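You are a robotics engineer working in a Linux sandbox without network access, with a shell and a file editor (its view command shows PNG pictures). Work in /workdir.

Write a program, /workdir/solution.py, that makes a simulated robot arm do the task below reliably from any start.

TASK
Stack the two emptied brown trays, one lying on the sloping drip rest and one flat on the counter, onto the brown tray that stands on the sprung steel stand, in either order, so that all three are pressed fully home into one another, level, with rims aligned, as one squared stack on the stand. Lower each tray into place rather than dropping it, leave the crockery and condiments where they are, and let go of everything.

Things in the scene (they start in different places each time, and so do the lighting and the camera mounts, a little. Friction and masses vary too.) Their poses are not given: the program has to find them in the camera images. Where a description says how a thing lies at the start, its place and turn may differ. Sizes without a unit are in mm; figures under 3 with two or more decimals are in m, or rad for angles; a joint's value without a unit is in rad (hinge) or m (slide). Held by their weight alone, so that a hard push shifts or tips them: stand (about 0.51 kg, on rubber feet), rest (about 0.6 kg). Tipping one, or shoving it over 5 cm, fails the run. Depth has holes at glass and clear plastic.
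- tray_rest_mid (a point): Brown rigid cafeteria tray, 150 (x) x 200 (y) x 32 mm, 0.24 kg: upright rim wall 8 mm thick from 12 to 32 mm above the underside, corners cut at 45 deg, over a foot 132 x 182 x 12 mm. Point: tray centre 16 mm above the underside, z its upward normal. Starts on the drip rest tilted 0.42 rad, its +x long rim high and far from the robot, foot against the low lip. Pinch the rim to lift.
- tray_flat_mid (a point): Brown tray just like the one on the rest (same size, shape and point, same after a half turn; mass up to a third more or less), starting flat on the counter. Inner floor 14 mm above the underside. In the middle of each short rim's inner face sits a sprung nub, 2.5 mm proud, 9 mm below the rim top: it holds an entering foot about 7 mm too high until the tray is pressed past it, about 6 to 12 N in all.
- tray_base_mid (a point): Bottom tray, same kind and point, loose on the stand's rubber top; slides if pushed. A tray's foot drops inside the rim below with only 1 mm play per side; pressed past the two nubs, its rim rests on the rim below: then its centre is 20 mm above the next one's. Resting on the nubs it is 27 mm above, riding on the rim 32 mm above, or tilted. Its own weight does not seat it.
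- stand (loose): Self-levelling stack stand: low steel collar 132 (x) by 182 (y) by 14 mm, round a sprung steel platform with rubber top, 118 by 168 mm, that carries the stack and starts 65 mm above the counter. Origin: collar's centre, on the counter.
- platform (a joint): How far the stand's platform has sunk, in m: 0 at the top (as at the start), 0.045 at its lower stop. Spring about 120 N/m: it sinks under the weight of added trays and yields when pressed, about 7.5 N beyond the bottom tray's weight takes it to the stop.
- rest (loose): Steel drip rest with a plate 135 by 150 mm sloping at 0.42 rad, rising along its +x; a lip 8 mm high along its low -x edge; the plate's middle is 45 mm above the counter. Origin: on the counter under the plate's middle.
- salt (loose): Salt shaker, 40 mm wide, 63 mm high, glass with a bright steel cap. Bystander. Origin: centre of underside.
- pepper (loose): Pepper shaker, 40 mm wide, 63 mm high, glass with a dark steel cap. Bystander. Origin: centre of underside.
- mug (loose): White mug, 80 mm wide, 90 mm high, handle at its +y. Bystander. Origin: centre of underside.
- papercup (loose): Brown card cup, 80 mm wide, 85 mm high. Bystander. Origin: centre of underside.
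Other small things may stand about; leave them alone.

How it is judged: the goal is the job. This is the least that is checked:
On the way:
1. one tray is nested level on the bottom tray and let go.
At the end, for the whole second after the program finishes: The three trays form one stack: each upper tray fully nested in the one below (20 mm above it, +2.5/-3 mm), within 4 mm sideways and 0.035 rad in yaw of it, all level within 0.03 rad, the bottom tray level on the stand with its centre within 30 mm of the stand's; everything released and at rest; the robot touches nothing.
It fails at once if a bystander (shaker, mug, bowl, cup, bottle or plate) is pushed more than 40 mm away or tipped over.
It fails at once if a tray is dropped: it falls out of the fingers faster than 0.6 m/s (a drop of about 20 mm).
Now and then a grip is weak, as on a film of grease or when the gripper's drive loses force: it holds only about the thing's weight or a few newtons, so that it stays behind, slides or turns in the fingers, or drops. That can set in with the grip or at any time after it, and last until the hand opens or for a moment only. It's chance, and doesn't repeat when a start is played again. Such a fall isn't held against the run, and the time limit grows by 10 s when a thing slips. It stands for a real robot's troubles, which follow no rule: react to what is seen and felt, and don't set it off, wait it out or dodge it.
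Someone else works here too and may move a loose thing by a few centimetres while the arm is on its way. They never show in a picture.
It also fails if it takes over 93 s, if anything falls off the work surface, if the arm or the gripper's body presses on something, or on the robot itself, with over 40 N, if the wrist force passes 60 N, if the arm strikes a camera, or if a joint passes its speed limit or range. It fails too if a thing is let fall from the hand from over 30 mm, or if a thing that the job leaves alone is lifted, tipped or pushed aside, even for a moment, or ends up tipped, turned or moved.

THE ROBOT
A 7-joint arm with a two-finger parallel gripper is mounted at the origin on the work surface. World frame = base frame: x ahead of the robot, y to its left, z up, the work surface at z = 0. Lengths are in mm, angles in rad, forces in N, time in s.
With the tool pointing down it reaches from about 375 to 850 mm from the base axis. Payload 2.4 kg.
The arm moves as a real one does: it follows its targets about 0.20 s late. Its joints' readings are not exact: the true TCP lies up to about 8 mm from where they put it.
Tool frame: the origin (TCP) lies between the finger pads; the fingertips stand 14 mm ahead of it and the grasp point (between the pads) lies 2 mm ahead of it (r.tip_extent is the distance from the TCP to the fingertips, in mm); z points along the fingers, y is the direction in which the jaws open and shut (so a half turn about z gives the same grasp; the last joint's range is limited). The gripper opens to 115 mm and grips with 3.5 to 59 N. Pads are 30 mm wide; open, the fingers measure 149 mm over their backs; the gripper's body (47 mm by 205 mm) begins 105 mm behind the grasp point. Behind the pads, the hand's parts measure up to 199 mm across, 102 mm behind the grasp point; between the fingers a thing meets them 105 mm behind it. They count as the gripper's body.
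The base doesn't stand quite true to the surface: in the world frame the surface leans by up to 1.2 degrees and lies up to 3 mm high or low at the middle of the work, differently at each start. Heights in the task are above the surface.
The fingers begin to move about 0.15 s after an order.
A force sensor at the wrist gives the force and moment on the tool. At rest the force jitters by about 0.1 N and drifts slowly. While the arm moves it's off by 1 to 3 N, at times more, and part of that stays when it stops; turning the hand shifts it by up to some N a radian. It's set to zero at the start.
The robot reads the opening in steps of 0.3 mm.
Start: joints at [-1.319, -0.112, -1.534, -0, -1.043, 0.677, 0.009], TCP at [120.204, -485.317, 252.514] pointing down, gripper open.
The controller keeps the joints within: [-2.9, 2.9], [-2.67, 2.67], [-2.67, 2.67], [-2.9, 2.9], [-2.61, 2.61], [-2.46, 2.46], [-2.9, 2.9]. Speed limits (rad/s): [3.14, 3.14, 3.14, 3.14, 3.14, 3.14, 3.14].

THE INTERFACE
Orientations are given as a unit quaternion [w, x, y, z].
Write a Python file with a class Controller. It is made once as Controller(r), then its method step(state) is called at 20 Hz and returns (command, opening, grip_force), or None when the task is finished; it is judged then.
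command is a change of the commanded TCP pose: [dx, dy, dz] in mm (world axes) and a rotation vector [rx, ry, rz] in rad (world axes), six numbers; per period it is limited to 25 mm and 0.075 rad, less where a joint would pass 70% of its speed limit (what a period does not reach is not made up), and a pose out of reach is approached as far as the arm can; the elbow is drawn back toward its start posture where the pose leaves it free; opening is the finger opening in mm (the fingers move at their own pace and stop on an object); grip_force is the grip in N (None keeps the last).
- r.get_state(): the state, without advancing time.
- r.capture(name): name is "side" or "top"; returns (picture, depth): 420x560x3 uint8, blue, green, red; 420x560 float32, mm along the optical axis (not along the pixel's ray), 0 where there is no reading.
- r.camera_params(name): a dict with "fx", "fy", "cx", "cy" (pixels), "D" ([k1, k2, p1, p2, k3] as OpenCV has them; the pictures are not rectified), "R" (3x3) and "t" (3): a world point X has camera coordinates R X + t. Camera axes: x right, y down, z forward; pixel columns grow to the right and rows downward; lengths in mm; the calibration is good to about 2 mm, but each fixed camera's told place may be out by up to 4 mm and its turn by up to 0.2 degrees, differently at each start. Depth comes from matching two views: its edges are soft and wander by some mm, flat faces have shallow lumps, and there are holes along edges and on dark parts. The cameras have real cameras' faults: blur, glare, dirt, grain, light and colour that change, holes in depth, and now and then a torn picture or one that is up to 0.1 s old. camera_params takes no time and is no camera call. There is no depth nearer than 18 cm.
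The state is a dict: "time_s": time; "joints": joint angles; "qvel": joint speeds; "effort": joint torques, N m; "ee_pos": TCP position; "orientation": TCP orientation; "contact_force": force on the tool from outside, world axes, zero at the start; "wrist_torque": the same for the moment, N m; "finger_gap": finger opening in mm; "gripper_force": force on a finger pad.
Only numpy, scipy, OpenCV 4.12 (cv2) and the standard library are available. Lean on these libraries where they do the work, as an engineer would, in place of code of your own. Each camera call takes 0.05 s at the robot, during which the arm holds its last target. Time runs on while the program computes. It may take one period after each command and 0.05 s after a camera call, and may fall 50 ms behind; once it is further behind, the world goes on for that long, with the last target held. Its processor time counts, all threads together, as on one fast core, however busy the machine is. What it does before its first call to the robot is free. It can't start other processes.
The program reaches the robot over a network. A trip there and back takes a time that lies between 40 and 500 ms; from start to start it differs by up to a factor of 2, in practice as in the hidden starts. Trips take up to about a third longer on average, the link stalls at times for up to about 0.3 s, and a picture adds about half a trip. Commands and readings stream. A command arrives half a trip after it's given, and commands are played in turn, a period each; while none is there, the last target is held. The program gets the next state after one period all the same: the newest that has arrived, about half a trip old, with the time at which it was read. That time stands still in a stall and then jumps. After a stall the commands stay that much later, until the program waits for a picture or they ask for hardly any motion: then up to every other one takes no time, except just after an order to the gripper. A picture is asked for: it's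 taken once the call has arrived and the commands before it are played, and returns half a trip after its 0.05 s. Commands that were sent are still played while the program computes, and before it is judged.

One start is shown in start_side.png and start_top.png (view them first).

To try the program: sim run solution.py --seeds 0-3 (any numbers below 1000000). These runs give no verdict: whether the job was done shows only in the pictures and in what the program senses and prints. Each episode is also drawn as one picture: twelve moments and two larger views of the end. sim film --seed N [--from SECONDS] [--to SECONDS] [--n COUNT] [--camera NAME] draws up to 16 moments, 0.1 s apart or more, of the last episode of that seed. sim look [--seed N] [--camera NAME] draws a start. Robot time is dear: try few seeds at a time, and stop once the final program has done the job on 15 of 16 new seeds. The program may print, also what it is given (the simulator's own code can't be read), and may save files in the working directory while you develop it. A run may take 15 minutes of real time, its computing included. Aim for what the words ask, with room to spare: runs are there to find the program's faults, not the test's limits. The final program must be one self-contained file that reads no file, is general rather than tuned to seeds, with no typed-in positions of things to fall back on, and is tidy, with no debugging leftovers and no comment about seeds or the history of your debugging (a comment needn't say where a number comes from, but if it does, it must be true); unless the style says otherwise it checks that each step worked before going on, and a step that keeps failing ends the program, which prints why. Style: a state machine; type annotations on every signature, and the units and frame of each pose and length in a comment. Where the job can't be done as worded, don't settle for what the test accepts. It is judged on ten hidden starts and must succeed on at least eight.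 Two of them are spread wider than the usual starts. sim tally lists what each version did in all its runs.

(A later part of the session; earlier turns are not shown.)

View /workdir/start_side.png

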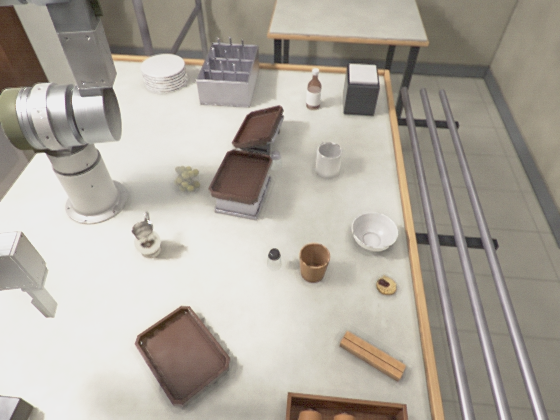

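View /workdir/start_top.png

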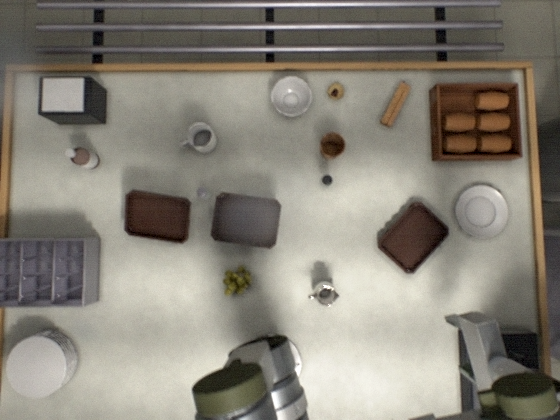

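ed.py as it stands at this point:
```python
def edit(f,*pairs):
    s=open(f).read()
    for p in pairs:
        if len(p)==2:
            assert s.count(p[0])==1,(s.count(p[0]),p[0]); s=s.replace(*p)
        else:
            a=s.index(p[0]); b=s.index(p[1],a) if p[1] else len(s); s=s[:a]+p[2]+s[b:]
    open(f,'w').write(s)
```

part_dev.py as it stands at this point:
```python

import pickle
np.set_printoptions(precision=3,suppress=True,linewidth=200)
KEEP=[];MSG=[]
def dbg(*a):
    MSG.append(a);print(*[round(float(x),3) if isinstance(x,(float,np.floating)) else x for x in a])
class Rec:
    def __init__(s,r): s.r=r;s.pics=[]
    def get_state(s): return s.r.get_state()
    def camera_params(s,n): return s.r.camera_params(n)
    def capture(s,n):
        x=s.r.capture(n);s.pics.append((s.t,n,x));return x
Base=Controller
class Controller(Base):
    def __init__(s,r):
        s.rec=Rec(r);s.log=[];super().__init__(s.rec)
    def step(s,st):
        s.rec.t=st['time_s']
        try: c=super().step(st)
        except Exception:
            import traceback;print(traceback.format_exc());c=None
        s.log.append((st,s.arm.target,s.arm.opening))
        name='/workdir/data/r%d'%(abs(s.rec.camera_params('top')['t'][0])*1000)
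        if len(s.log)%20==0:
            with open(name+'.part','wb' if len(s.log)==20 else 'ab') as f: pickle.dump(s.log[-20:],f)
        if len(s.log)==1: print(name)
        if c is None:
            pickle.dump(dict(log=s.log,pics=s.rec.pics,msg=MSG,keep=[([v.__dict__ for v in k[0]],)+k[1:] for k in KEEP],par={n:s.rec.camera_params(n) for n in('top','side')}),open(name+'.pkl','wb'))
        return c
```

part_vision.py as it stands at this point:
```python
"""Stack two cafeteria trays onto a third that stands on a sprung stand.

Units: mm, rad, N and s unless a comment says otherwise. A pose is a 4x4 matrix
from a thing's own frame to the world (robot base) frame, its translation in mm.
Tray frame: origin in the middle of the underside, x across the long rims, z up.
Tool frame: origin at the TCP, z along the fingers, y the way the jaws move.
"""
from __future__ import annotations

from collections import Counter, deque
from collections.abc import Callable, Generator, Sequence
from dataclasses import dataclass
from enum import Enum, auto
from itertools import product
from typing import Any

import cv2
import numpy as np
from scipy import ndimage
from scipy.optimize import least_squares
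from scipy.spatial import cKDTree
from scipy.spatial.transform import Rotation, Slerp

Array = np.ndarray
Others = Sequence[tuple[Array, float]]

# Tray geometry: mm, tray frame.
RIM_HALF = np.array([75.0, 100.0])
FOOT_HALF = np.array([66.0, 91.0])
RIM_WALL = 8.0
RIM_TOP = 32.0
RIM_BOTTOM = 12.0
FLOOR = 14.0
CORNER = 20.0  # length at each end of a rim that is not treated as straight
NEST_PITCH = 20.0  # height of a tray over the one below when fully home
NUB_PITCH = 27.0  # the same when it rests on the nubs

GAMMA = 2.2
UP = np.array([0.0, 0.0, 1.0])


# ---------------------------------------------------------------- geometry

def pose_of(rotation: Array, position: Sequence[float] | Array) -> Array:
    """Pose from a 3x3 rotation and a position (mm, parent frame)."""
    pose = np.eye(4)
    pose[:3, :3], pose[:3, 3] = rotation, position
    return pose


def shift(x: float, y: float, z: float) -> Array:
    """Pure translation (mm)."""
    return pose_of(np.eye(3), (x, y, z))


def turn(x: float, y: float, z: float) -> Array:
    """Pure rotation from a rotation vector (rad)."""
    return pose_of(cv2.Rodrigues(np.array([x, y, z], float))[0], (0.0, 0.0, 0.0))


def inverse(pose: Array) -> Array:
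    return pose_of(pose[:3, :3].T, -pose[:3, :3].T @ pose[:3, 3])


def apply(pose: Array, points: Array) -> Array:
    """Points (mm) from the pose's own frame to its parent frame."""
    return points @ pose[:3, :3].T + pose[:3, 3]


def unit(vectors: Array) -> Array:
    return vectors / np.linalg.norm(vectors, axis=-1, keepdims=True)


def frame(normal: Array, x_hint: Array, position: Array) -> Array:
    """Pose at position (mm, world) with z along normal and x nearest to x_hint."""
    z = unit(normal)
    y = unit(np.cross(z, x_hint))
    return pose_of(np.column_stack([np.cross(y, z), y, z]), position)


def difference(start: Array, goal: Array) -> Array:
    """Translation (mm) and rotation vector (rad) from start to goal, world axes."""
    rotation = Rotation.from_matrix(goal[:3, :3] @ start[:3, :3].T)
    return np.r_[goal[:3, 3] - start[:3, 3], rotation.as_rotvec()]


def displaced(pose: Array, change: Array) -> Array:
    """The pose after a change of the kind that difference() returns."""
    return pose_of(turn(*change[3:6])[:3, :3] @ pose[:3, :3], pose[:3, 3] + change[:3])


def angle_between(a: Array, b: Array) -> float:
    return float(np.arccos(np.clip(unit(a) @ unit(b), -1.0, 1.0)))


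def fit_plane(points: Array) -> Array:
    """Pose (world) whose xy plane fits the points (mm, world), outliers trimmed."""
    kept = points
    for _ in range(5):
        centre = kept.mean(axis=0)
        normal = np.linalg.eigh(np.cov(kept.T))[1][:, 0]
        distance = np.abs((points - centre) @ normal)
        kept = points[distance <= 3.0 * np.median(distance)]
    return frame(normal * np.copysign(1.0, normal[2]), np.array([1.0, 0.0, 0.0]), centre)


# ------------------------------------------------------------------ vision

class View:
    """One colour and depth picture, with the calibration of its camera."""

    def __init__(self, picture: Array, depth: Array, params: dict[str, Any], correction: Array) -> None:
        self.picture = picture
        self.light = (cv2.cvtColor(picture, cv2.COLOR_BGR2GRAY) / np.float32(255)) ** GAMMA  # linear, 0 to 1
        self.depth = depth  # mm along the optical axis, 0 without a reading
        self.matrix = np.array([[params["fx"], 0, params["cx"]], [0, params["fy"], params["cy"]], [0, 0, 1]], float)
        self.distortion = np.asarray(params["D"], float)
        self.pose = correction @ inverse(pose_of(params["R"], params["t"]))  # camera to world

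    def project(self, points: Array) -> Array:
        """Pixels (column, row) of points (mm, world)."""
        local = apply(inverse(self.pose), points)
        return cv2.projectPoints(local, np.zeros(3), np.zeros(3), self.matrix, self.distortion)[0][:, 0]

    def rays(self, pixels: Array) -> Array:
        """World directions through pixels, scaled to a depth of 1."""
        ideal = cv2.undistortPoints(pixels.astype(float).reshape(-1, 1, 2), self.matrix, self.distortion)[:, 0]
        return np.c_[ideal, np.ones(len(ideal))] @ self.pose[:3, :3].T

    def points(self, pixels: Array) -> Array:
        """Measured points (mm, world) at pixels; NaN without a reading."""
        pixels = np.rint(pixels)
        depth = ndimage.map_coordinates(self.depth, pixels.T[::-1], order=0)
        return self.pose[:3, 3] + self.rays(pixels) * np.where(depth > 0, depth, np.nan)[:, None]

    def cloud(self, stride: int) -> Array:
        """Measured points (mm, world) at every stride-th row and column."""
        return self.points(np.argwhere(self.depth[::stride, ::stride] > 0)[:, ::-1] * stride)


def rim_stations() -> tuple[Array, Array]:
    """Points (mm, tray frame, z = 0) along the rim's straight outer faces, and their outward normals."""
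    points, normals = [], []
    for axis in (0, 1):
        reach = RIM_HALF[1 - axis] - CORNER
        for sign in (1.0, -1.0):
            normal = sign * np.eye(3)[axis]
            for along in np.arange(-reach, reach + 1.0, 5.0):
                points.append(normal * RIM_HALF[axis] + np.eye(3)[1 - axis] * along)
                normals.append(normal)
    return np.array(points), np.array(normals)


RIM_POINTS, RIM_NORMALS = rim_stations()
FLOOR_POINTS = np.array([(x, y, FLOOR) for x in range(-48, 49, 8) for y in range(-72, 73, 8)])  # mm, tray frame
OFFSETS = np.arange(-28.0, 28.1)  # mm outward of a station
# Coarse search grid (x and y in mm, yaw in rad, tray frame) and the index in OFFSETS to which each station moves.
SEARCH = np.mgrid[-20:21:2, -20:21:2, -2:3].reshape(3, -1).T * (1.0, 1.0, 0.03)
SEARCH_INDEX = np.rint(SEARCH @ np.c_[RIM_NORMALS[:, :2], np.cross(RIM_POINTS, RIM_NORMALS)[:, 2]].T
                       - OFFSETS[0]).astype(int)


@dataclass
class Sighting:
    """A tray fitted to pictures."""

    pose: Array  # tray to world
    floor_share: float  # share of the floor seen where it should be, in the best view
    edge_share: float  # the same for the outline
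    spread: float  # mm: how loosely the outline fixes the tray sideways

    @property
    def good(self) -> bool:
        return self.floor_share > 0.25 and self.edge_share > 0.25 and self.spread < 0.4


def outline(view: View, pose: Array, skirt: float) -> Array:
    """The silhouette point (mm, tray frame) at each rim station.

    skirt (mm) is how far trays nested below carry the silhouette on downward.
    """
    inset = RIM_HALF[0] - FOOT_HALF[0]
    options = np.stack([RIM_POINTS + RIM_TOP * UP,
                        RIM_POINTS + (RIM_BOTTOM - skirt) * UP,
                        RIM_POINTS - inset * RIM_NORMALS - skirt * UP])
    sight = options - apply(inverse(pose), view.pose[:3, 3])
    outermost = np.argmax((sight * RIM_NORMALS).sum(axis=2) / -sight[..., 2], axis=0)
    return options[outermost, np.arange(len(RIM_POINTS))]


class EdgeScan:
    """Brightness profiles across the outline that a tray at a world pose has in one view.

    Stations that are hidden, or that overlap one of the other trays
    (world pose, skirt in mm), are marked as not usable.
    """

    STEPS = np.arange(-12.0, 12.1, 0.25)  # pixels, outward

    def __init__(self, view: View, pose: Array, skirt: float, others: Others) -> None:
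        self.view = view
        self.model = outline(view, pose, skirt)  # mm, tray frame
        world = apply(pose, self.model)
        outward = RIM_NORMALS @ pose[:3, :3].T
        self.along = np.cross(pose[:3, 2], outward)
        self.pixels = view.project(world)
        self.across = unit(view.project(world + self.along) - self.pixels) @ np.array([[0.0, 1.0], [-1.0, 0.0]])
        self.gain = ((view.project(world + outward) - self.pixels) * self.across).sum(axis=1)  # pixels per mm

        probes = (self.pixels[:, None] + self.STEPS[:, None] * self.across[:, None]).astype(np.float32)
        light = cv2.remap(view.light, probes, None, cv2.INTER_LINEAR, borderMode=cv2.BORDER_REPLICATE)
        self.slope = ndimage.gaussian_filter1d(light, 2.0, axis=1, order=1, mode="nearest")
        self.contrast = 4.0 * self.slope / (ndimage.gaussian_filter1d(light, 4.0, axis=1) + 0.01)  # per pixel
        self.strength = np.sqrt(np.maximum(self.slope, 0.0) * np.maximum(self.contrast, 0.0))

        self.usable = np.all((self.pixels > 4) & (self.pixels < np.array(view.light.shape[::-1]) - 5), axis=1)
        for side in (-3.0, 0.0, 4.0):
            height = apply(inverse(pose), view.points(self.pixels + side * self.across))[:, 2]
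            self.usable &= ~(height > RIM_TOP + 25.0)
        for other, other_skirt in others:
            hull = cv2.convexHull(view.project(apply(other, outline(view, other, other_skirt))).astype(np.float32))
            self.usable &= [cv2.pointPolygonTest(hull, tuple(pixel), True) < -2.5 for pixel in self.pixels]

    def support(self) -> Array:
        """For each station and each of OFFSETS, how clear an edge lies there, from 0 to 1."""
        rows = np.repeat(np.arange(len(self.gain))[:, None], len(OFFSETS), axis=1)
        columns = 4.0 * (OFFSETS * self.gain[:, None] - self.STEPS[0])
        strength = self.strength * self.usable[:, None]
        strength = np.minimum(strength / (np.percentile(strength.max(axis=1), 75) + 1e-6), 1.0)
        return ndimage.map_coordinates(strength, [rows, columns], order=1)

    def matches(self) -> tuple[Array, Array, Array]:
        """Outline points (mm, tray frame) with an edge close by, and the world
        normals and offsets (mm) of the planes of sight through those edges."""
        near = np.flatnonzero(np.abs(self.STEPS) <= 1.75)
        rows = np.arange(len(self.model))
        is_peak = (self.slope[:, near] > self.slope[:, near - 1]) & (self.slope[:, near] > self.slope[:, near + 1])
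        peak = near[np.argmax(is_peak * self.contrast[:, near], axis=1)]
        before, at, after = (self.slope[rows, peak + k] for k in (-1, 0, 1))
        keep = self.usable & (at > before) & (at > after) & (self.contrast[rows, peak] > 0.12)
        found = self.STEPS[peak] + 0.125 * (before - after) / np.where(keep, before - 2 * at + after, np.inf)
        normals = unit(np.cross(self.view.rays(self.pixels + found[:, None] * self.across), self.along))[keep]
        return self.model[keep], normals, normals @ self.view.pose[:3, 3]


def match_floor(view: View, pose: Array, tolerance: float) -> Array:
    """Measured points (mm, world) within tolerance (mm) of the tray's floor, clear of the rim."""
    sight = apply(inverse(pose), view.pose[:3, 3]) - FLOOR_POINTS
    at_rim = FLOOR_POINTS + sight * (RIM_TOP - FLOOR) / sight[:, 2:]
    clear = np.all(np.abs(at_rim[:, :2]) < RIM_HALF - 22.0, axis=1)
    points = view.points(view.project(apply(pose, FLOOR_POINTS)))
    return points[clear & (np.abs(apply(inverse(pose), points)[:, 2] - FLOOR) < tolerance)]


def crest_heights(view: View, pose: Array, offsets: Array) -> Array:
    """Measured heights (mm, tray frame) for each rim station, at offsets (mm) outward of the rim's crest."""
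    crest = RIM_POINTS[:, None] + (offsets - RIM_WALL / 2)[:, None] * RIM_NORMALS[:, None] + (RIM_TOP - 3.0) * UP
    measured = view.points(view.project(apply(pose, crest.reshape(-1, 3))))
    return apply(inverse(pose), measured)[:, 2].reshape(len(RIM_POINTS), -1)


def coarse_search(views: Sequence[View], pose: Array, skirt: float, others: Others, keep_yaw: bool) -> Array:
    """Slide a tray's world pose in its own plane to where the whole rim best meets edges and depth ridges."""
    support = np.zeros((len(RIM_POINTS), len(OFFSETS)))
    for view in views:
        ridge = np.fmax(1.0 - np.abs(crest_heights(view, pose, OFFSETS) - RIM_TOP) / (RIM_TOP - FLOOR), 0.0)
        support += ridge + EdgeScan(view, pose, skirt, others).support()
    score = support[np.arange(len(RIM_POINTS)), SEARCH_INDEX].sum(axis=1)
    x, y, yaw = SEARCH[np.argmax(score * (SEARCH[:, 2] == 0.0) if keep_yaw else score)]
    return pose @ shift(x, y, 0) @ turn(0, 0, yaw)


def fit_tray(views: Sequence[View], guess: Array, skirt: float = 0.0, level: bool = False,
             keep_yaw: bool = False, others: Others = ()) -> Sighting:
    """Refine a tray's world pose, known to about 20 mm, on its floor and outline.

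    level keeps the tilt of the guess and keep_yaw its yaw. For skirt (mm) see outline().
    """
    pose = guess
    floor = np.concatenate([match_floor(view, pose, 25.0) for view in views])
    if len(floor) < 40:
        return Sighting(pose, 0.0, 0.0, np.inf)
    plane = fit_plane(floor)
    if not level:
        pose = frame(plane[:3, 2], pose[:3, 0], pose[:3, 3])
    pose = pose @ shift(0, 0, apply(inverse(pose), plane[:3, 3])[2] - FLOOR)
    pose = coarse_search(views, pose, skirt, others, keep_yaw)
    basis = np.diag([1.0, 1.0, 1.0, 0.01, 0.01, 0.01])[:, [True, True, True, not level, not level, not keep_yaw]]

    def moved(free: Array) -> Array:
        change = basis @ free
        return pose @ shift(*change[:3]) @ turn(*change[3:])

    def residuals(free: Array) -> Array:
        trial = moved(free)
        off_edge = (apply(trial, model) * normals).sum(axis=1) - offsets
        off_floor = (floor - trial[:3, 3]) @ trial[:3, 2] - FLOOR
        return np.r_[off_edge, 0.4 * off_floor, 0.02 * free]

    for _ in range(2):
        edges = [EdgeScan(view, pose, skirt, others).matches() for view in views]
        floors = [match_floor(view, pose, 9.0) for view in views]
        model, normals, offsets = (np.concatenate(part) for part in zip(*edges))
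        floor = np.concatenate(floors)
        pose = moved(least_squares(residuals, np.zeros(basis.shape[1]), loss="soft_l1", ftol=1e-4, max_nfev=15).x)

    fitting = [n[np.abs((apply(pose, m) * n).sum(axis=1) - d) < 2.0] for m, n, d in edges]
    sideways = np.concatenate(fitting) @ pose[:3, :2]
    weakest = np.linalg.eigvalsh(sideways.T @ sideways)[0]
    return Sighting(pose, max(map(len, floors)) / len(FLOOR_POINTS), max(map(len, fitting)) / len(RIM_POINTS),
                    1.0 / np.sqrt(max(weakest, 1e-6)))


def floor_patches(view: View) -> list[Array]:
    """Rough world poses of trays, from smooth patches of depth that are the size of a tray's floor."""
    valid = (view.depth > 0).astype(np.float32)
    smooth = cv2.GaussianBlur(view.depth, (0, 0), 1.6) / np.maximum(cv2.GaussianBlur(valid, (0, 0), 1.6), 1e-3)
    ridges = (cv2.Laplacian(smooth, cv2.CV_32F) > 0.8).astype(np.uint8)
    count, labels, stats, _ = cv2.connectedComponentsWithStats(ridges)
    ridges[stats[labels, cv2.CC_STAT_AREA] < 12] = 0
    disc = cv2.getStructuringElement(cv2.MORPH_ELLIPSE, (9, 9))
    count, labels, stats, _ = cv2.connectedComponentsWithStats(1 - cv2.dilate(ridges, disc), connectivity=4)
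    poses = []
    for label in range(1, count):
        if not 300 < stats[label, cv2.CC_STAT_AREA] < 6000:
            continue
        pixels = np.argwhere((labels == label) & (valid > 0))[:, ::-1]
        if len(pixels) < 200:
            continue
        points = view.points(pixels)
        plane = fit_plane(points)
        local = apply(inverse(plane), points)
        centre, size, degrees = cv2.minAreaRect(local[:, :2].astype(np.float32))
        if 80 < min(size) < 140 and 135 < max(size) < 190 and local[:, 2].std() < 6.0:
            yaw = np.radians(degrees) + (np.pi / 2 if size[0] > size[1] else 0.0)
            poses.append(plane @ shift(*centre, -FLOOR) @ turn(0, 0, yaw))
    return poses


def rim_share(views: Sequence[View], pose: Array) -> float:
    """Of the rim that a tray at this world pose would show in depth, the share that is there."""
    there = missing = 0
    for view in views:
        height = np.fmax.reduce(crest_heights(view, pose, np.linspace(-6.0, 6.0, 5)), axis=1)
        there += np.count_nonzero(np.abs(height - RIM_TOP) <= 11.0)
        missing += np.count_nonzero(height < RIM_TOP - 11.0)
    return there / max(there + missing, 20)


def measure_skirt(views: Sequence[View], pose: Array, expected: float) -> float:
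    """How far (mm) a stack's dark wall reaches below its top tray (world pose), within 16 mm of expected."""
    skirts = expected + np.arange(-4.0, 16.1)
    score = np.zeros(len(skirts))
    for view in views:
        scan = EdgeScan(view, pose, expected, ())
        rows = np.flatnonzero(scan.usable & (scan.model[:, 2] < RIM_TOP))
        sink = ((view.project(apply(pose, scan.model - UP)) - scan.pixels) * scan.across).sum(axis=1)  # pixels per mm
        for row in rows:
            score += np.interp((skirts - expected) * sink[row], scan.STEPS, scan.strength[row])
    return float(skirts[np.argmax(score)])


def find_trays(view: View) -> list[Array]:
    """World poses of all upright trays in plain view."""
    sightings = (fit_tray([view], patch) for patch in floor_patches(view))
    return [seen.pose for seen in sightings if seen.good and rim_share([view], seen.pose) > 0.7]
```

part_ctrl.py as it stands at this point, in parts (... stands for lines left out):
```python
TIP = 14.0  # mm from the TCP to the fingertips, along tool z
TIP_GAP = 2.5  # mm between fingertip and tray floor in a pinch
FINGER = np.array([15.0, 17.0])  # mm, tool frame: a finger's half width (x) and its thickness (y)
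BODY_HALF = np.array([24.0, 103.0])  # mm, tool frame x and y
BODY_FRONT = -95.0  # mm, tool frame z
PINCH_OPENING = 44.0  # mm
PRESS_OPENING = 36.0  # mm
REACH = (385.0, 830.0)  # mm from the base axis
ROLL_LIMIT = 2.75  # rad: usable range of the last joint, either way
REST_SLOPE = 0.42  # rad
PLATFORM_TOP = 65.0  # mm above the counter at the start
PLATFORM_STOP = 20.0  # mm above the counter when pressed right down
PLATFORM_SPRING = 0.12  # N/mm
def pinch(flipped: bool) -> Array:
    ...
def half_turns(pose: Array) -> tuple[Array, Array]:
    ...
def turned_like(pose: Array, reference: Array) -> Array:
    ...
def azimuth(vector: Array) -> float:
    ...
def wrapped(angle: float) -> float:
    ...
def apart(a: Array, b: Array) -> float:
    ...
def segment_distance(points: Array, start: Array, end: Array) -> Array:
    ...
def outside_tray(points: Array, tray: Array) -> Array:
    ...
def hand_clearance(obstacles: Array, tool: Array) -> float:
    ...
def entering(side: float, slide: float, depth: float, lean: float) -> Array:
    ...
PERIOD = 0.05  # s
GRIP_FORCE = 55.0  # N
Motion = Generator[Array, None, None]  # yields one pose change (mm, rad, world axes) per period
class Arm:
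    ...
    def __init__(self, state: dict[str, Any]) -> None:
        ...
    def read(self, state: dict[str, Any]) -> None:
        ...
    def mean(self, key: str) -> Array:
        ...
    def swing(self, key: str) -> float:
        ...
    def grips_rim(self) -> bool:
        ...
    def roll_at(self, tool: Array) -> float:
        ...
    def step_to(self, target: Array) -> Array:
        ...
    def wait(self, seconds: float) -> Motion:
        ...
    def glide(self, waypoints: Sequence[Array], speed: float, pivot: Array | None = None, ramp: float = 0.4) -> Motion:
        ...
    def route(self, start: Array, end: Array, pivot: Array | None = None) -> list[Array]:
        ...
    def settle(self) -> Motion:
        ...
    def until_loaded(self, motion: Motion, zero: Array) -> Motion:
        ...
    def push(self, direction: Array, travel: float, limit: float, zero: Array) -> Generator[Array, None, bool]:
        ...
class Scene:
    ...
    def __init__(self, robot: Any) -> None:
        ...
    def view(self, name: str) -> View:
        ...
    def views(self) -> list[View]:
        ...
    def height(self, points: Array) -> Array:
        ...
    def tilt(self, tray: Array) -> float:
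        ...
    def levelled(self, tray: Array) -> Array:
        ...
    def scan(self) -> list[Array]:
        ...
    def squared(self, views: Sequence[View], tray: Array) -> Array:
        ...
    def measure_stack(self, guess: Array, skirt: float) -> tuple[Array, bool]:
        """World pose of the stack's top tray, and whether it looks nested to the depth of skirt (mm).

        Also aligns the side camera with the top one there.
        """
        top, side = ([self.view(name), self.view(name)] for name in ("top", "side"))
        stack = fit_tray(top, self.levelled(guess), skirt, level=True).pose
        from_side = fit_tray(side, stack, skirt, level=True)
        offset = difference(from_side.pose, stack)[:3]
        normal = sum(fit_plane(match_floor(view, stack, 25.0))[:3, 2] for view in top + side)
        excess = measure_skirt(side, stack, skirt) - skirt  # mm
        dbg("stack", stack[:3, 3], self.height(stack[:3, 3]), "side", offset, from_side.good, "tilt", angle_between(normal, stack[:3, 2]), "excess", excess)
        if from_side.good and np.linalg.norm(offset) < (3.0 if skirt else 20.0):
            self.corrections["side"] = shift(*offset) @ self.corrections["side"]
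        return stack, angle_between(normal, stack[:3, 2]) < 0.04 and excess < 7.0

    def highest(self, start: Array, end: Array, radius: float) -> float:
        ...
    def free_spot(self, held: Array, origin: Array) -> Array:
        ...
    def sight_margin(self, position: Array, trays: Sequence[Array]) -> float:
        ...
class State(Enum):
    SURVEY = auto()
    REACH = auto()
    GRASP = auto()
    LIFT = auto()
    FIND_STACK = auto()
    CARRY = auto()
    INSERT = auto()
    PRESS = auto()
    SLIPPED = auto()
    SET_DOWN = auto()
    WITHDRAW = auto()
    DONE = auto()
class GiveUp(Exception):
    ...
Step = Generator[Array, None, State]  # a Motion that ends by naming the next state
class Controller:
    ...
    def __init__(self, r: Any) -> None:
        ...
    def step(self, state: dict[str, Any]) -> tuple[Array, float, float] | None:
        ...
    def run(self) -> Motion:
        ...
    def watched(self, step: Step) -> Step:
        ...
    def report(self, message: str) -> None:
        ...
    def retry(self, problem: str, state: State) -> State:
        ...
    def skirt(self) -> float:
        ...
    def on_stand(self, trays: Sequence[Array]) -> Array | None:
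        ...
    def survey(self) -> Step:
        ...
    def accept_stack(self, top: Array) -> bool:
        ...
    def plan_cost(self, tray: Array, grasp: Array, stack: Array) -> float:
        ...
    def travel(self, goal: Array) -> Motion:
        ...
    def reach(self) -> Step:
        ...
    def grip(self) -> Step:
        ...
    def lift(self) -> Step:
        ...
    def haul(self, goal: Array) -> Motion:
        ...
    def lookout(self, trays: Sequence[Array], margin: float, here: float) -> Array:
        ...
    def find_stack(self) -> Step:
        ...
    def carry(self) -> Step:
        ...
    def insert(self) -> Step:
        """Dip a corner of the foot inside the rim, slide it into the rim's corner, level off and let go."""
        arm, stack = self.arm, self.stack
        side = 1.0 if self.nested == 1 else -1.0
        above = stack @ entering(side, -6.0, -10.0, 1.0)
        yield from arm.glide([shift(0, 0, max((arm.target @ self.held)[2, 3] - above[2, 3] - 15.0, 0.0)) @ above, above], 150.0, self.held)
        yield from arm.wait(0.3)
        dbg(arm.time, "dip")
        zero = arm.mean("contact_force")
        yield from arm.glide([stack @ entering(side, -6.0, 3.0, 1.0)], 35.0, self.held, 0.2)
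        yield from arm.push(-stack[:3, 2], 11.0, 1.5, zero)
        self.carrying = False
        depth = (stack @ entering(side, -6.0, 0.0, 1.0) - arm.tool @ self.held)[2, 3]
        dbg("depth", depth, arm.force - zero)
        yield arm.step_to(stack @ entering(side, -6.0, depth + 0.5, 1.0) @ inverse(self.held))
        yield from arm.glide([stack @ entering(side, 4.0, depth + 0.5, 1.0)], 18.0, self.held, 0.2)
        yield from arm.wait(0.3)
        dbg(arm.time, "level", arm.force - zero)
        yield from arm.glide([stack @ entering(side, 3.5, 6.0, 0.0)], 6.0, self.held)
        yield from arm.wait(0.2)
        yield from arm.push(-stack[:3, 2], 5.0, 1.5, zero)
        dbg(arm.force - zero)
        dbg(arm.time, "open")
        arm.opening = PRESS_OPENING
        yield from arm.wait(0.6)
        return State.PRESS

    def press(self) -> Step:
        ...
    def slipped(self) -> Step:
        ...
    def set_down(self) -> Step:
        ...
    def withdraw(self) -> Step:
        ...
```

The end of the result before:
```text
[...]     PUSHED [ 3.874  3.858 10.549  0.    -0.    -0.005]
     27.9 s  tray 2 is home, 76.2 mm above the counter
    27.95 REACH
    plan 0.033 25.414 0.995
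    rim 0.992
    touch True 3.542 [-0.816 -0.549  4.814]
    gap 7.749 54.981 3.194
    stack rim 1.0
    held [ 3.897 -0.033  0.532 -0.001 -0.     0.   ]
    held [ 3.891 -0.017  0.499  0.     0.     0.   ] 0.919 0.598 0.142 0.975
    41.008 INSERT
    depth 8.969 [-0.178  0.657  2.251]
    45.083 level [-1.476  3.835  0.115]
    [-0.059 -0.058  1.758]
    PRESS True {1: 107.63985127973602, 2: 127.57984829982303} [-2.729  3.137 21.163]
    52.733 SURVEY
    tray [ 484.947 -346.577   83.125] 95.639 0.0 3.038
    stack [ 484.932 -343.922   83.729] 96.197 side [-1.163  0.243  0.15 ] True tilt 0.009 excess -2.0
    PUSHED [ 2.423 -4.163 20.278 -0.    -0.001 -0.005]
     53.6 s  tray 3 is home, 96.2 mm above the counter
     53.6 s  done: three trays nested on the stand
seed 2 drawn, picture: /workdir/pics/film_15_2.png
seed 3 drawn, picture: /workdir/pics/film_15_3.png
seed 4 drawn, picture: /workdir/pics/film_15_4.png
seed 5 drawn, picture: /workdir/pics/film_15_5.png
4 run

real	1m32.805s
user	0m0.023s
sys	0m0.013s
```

```bash
cd /workdir; python3 - <<'E'
from ed import edit
edit('part_dev.py',
("        x=s.r.capture(n);","Base=",'''        x=s.r.capture(n);s.pics.append((s.t,n,x));return x
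_vi=View.__init__
def _init(s,picture,depth,params,correction):
    _vi(s,picture,depth,params,correction);s.args=(params,correction)
View.__init__=_init
'''),
("            pickle.dump(dict(log","        return c",'''            ix={id(x[0]):i for i,(_,_,x) in enumerate(s.rec.pics)}
            for i,(t,n,x) in enumerate(s.rec.pics): pickle.dump((x[0],(x[1]*10).astype('u2')),open(name+'_%d.pic'%i,'wb'))
            pickle.dump(dict(pics=[p[:2] for p in s.rec.pics],msg=MSG,keep=[([(ix[id(v.picture)],)+v.args for v in k[0]],)+k[1:] for k in KEEP],par={n:s.rec.camera_params(n) for n in('top','side')}),open(name+'.k','wb'))
'''))
edit('part_vision.py',("self.edge_share > 0.25","self.edge_share > 0.15"))
edit('part_ctrl.py',
('        dbg("stack", stack','        KEEP.append((top + side, guess, stack, skirt))\n        dbg("stack", stack'),
("        dbg(arm.force - zero)\n","""        dbg(arm.force - zero)
        # The slide has pushed the stack a little way over the platform: draw it back.
        yield from arm.glide([arm.target @ self.held @ shift(-4.5, -3.5 * side, 0)], 15.0, self.held, 0.15)
        yield from arm.wait(0.3)
"""))
E
rm data/r*; cat part_vision.py part_ctrl.py part_dev.py > dev.py; (sim run dev.py --seeds 3; sim run dev.py --seeds 6-9) | grep -vE " (dip|open|LIFT|CARRY|WITHDRAW|PRESS|GRASP|REACH)$|^\[|level|^tray|^touch"
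```

```text
seed 3: ran (67.59 s, 1.11 s of it while the program computed)
  peaks (forces smoothed over 0.04 s; joint_speed as a share of its limit): {'wrist_N': 22.68, 'joint_speed': 0.31}; upsets: ['tray_flat was moved 25 mm at 3.8 s']
  printed:
    0.0 SURVEY
    /workdir/data/r22665
    tray [567.586   1.61   -3.307] -0.799 0.0 2.683
    tray [556.938 366.135  63.601] 65.049 0.0 0.015
    tray [ 411.414 -436.71    37.168] 44.309 0.42 3.02
    stack [556.853 366.067  63.992] 65.443 side [-1.639  1.983  2.047] True tilt 0.013 excess 2.0
    plan 0.38 155.403 1.0
    rim 0.24
      5.4 s  the tray has been moved
    7.467 SURVEY
    tray [554.704  23.146  -3.408] -0.849 0.0 2.682
    tray [556.752 366.16   63.913] 65.094 0.0 0.012
    tray [ 411.48  -436.507   37.485] 44.715 0.42 3.022
    stack [556.742 366.067  64.139] 65.32 side [-0.058 -1.057  0.93 ] True tilt 0.011 excess -2.0
    plan 0.056 137.398 1.0
    rim 0.993
    touch True -1.599 [-1.662  0.104  5.798]
    gap 7.749 44.227 3.423
    stack rim 0.905
    held [ 4.056 -0.891  0.198 -0.024  0.009  0.   ]
    held [ 4.208 -6.183  0.547  0.     0.     0.   ] 0.834 0.562 0.323 0.943
    20.842 INSERT
    depth 8.469 [ 0.131 -1.514  1.919]
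    [-0.125 -0.762  2.383]
    PRESS True {1: 101.86854933849258} [-4.2   -2.892 21.087]
    34.858 SURVEY
    tray [557.635 373.759  77.75 ] 78.908 0.0 0.006
    tray [ 411.443 -436.803   36.806] 44.026 0.42 3.023
    stack [557.558 375.112  77.874] 79.028 side [-0.223  5.607 -0.776] True tilt 0.011 excess 4.0
    PUSHED [ 1.199  9.084 13.681  0.     0.    -0.009]
     35.7 s  tray 2 is home, 79.0 mm above the counter
    plan 1.677 118.765 1.0
    rim 1.0
    touch True -1.525 [-1.924  1.037  2.479]
    gap 7.749 44.096 3.858
    stack rim 0.958
    held [ 3.865 -9.784 -1.125 -0.02   0.003  0.   ]
    held [  3.963 -12.045  -1.216   0.      0.      0.   ] 0.834 0.598 0.309 0.95
    51.35 INSERT
    depth 11.428 [ 0.491 -0.138  0.89 ]
    [ 1.572 -0.425  1.194]
    PRESS True {1: 101.86854933849258, 2: 121.84279351377755} [-3.942 -2.731 20.844]
    64.467 SURVEY
    tray [559.381 377.772  94.24 ] 95.63 0.0 -0.012
    stack [559.291 377.424  94.64 ] 96.033 side [-0.848  6.236 -1.183] True tilt 0.008 excess 4.0
    PUSHED [ 2.075  2.371 16.719 -0.     0.    -0.012]
     65.3 s  tray 3 is home, 96.0 mm above the counter
     65.3 s  done: three trays nested on the stand
seed 3 drawn, picture: /workdir/pics/film_16_3.png
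1 run
seed 6: ran (63.28 s, 0.74 s of it while the program computed)
  peaks (forces smoothed over 0.04 s; joint_speed as a share of its limit): {'wrist_N': 23.81, 'joint_speed': 0.46}
  printed:
    0.0 SURVEY
    /workdir/data/r46293
    tray [548.645  82.632  48.411] 46.071 0.488 0.182
    tray [ 521.355 -336.934   68.111] 65.44 0.0 3.074
    tray [485.51  461.705   2.663] -0.575 0.0 2.87
    stack [ 521.116 -336.86    67.719] 65.045 side [-1.062 -5.09   1.642] True tilt 0.003 excess -4.0
    plan 2.052 80.648 0.997
    rim 0.972
    touch True -5.054 [-2.148  0.009  4.392]
    gap 7.749 54.888 3.823
    stack rim 0.993
    held [ 4.998 -9.1   -2.305 -0.008 -0.053  0.   ]
    held [ 4.998 -9.1   -2.305 -0.008 -0.053  0.   ] 0.943 0.509 0.132 0.994
    15.917 INSERT
    depth 8.828 [0.088 0.204 2.129]
    [0.817 3.04  2.031]
    PRESS True {1: 100.41681406964422} [-2.305  2.871 21.37 ]
    30.275 SURVEY
    tray [ 523.184 -335.619   87.135] 84.252 0.0 3.068
    tray [485.383 461.445   3.118] -0.143 0.0 2.867
    stack [ 523.012 -337.017   87.051] 84.166 side [-0.917  0.056  0.135] True tilt 0.005 excess -2.0
    PUSHED [ 1.638 -0.04  19.356 -0.    -0.    -0.001]
     31.1 s  tray 2 is home, 84.2 mm above the counter
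    plan 1.471 29.013 0.997
    rim 1.0
    touch True -1.195 [-0.595 -0.289  4.017]
    gap 7.749 65.519 -0.018
    stack rim 1.0
    held [ 3.511 -7.862  6.078 -0.024  0.006 -0.   ]
    held [ 3.605 -7.611  5.677  0.     0.     0.   ] 0.947 0.545 0.136 0.968
    47.15 INSERT
    depth 11.61 [-0.061 -0.046  0.453]
    [ 0.144 -0.553  0.335]
    PRESS True {1: 100.41681406964422, 2: 120.12581190278433} [-2.995  2.597 21.985]
    60.267 SURVEY
    tray [ 523.806 -338.338   98.285] 95.701 0.0 3.055
    stack [ 524.196 -338.267   98.411] 95.833 side [0.801 0.631 0.057] True tilt 0.002 excess 0.0
    PUSHED [ 1.115 -1.175 11.375  0.     0.    -0.009]
     61.0 s  tray 3 is home, 95.8 mm above the counter
     61.0 s  done: three trays nested on the stand
seed 7: ran (44.11 s, 1.08 s of it while the program computed)
  peaks (forces smoothed over 0.04 s; joint_speed as a share of its limit): {'wrist_N': 22.75, 'joint_speed': 0.52}
  printed:
    0.0 SURVEY
    /workdir/data/r28826
    tray [568.228 379.008  54.198] 43.885 0.42 0.127
    tray [527.511 -49.157   2.497] -0.796 0.0 2.324
    tray [ 519.713 -301.03    64.117] 64.746 0.0 3.071
    stack [ 519.714 -301.013   64.177] 64.806 side [ 1.778 -1.693  1.516] True tilt 0.005 excess -4.0
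    plan 1.026 93.74 0.997
    rim 0.986
    touch True -4.435 [-0.728  0.001  4.736]
    gap 7.749 44.053 3.395
    stack rim 0.994
    held [ 3.376 -5.588  0.555 -0.017  0.002 -0.   ]
    held [ 3.47  -5.36   0.366  0.     0.     0.   ] 0.947 0.411 0.137 0.976
    14.475 INSERT
    depth 7.656 [-0.216 -0.033  2.174]
    [0.555 0.429 2.757]
    PRESS True {1: 105.09818184783187} [-3.855  2.525 22.015]
    27.75 SURVEY
    tray [568.231 379.105  54.066] 43.913 0.42 0.127
     28.6 s  the stack is not in view
    30.467 SURVEY
    tray [568.329 379.254  53.692] 43.467 0.42 0.126
     31.2 s  the stack is not in view
    36.0 SURVEY
    tray [568.305 379.119  54.039] 43.805 0.42 0.126
     36.7 s  the stack is not in view
    41.508 SURVEY
    tray [568.243 379.089  54.099] 43.893 0.42 0.127
     42.3 s  giving up: the stack is not in view, again and again
seed 8: stopped at 93.01 s: out of time (93.01 s, 76.92 s of it while the program computed)
  peaks (forces smoothed over 0.04 s; joint_speed as a share of its limit): {'wrist_N': 15.54, 'joint_speed': 0.31}; upsets: ['tray_flat was moved 16 mm at 4.9 s']
```

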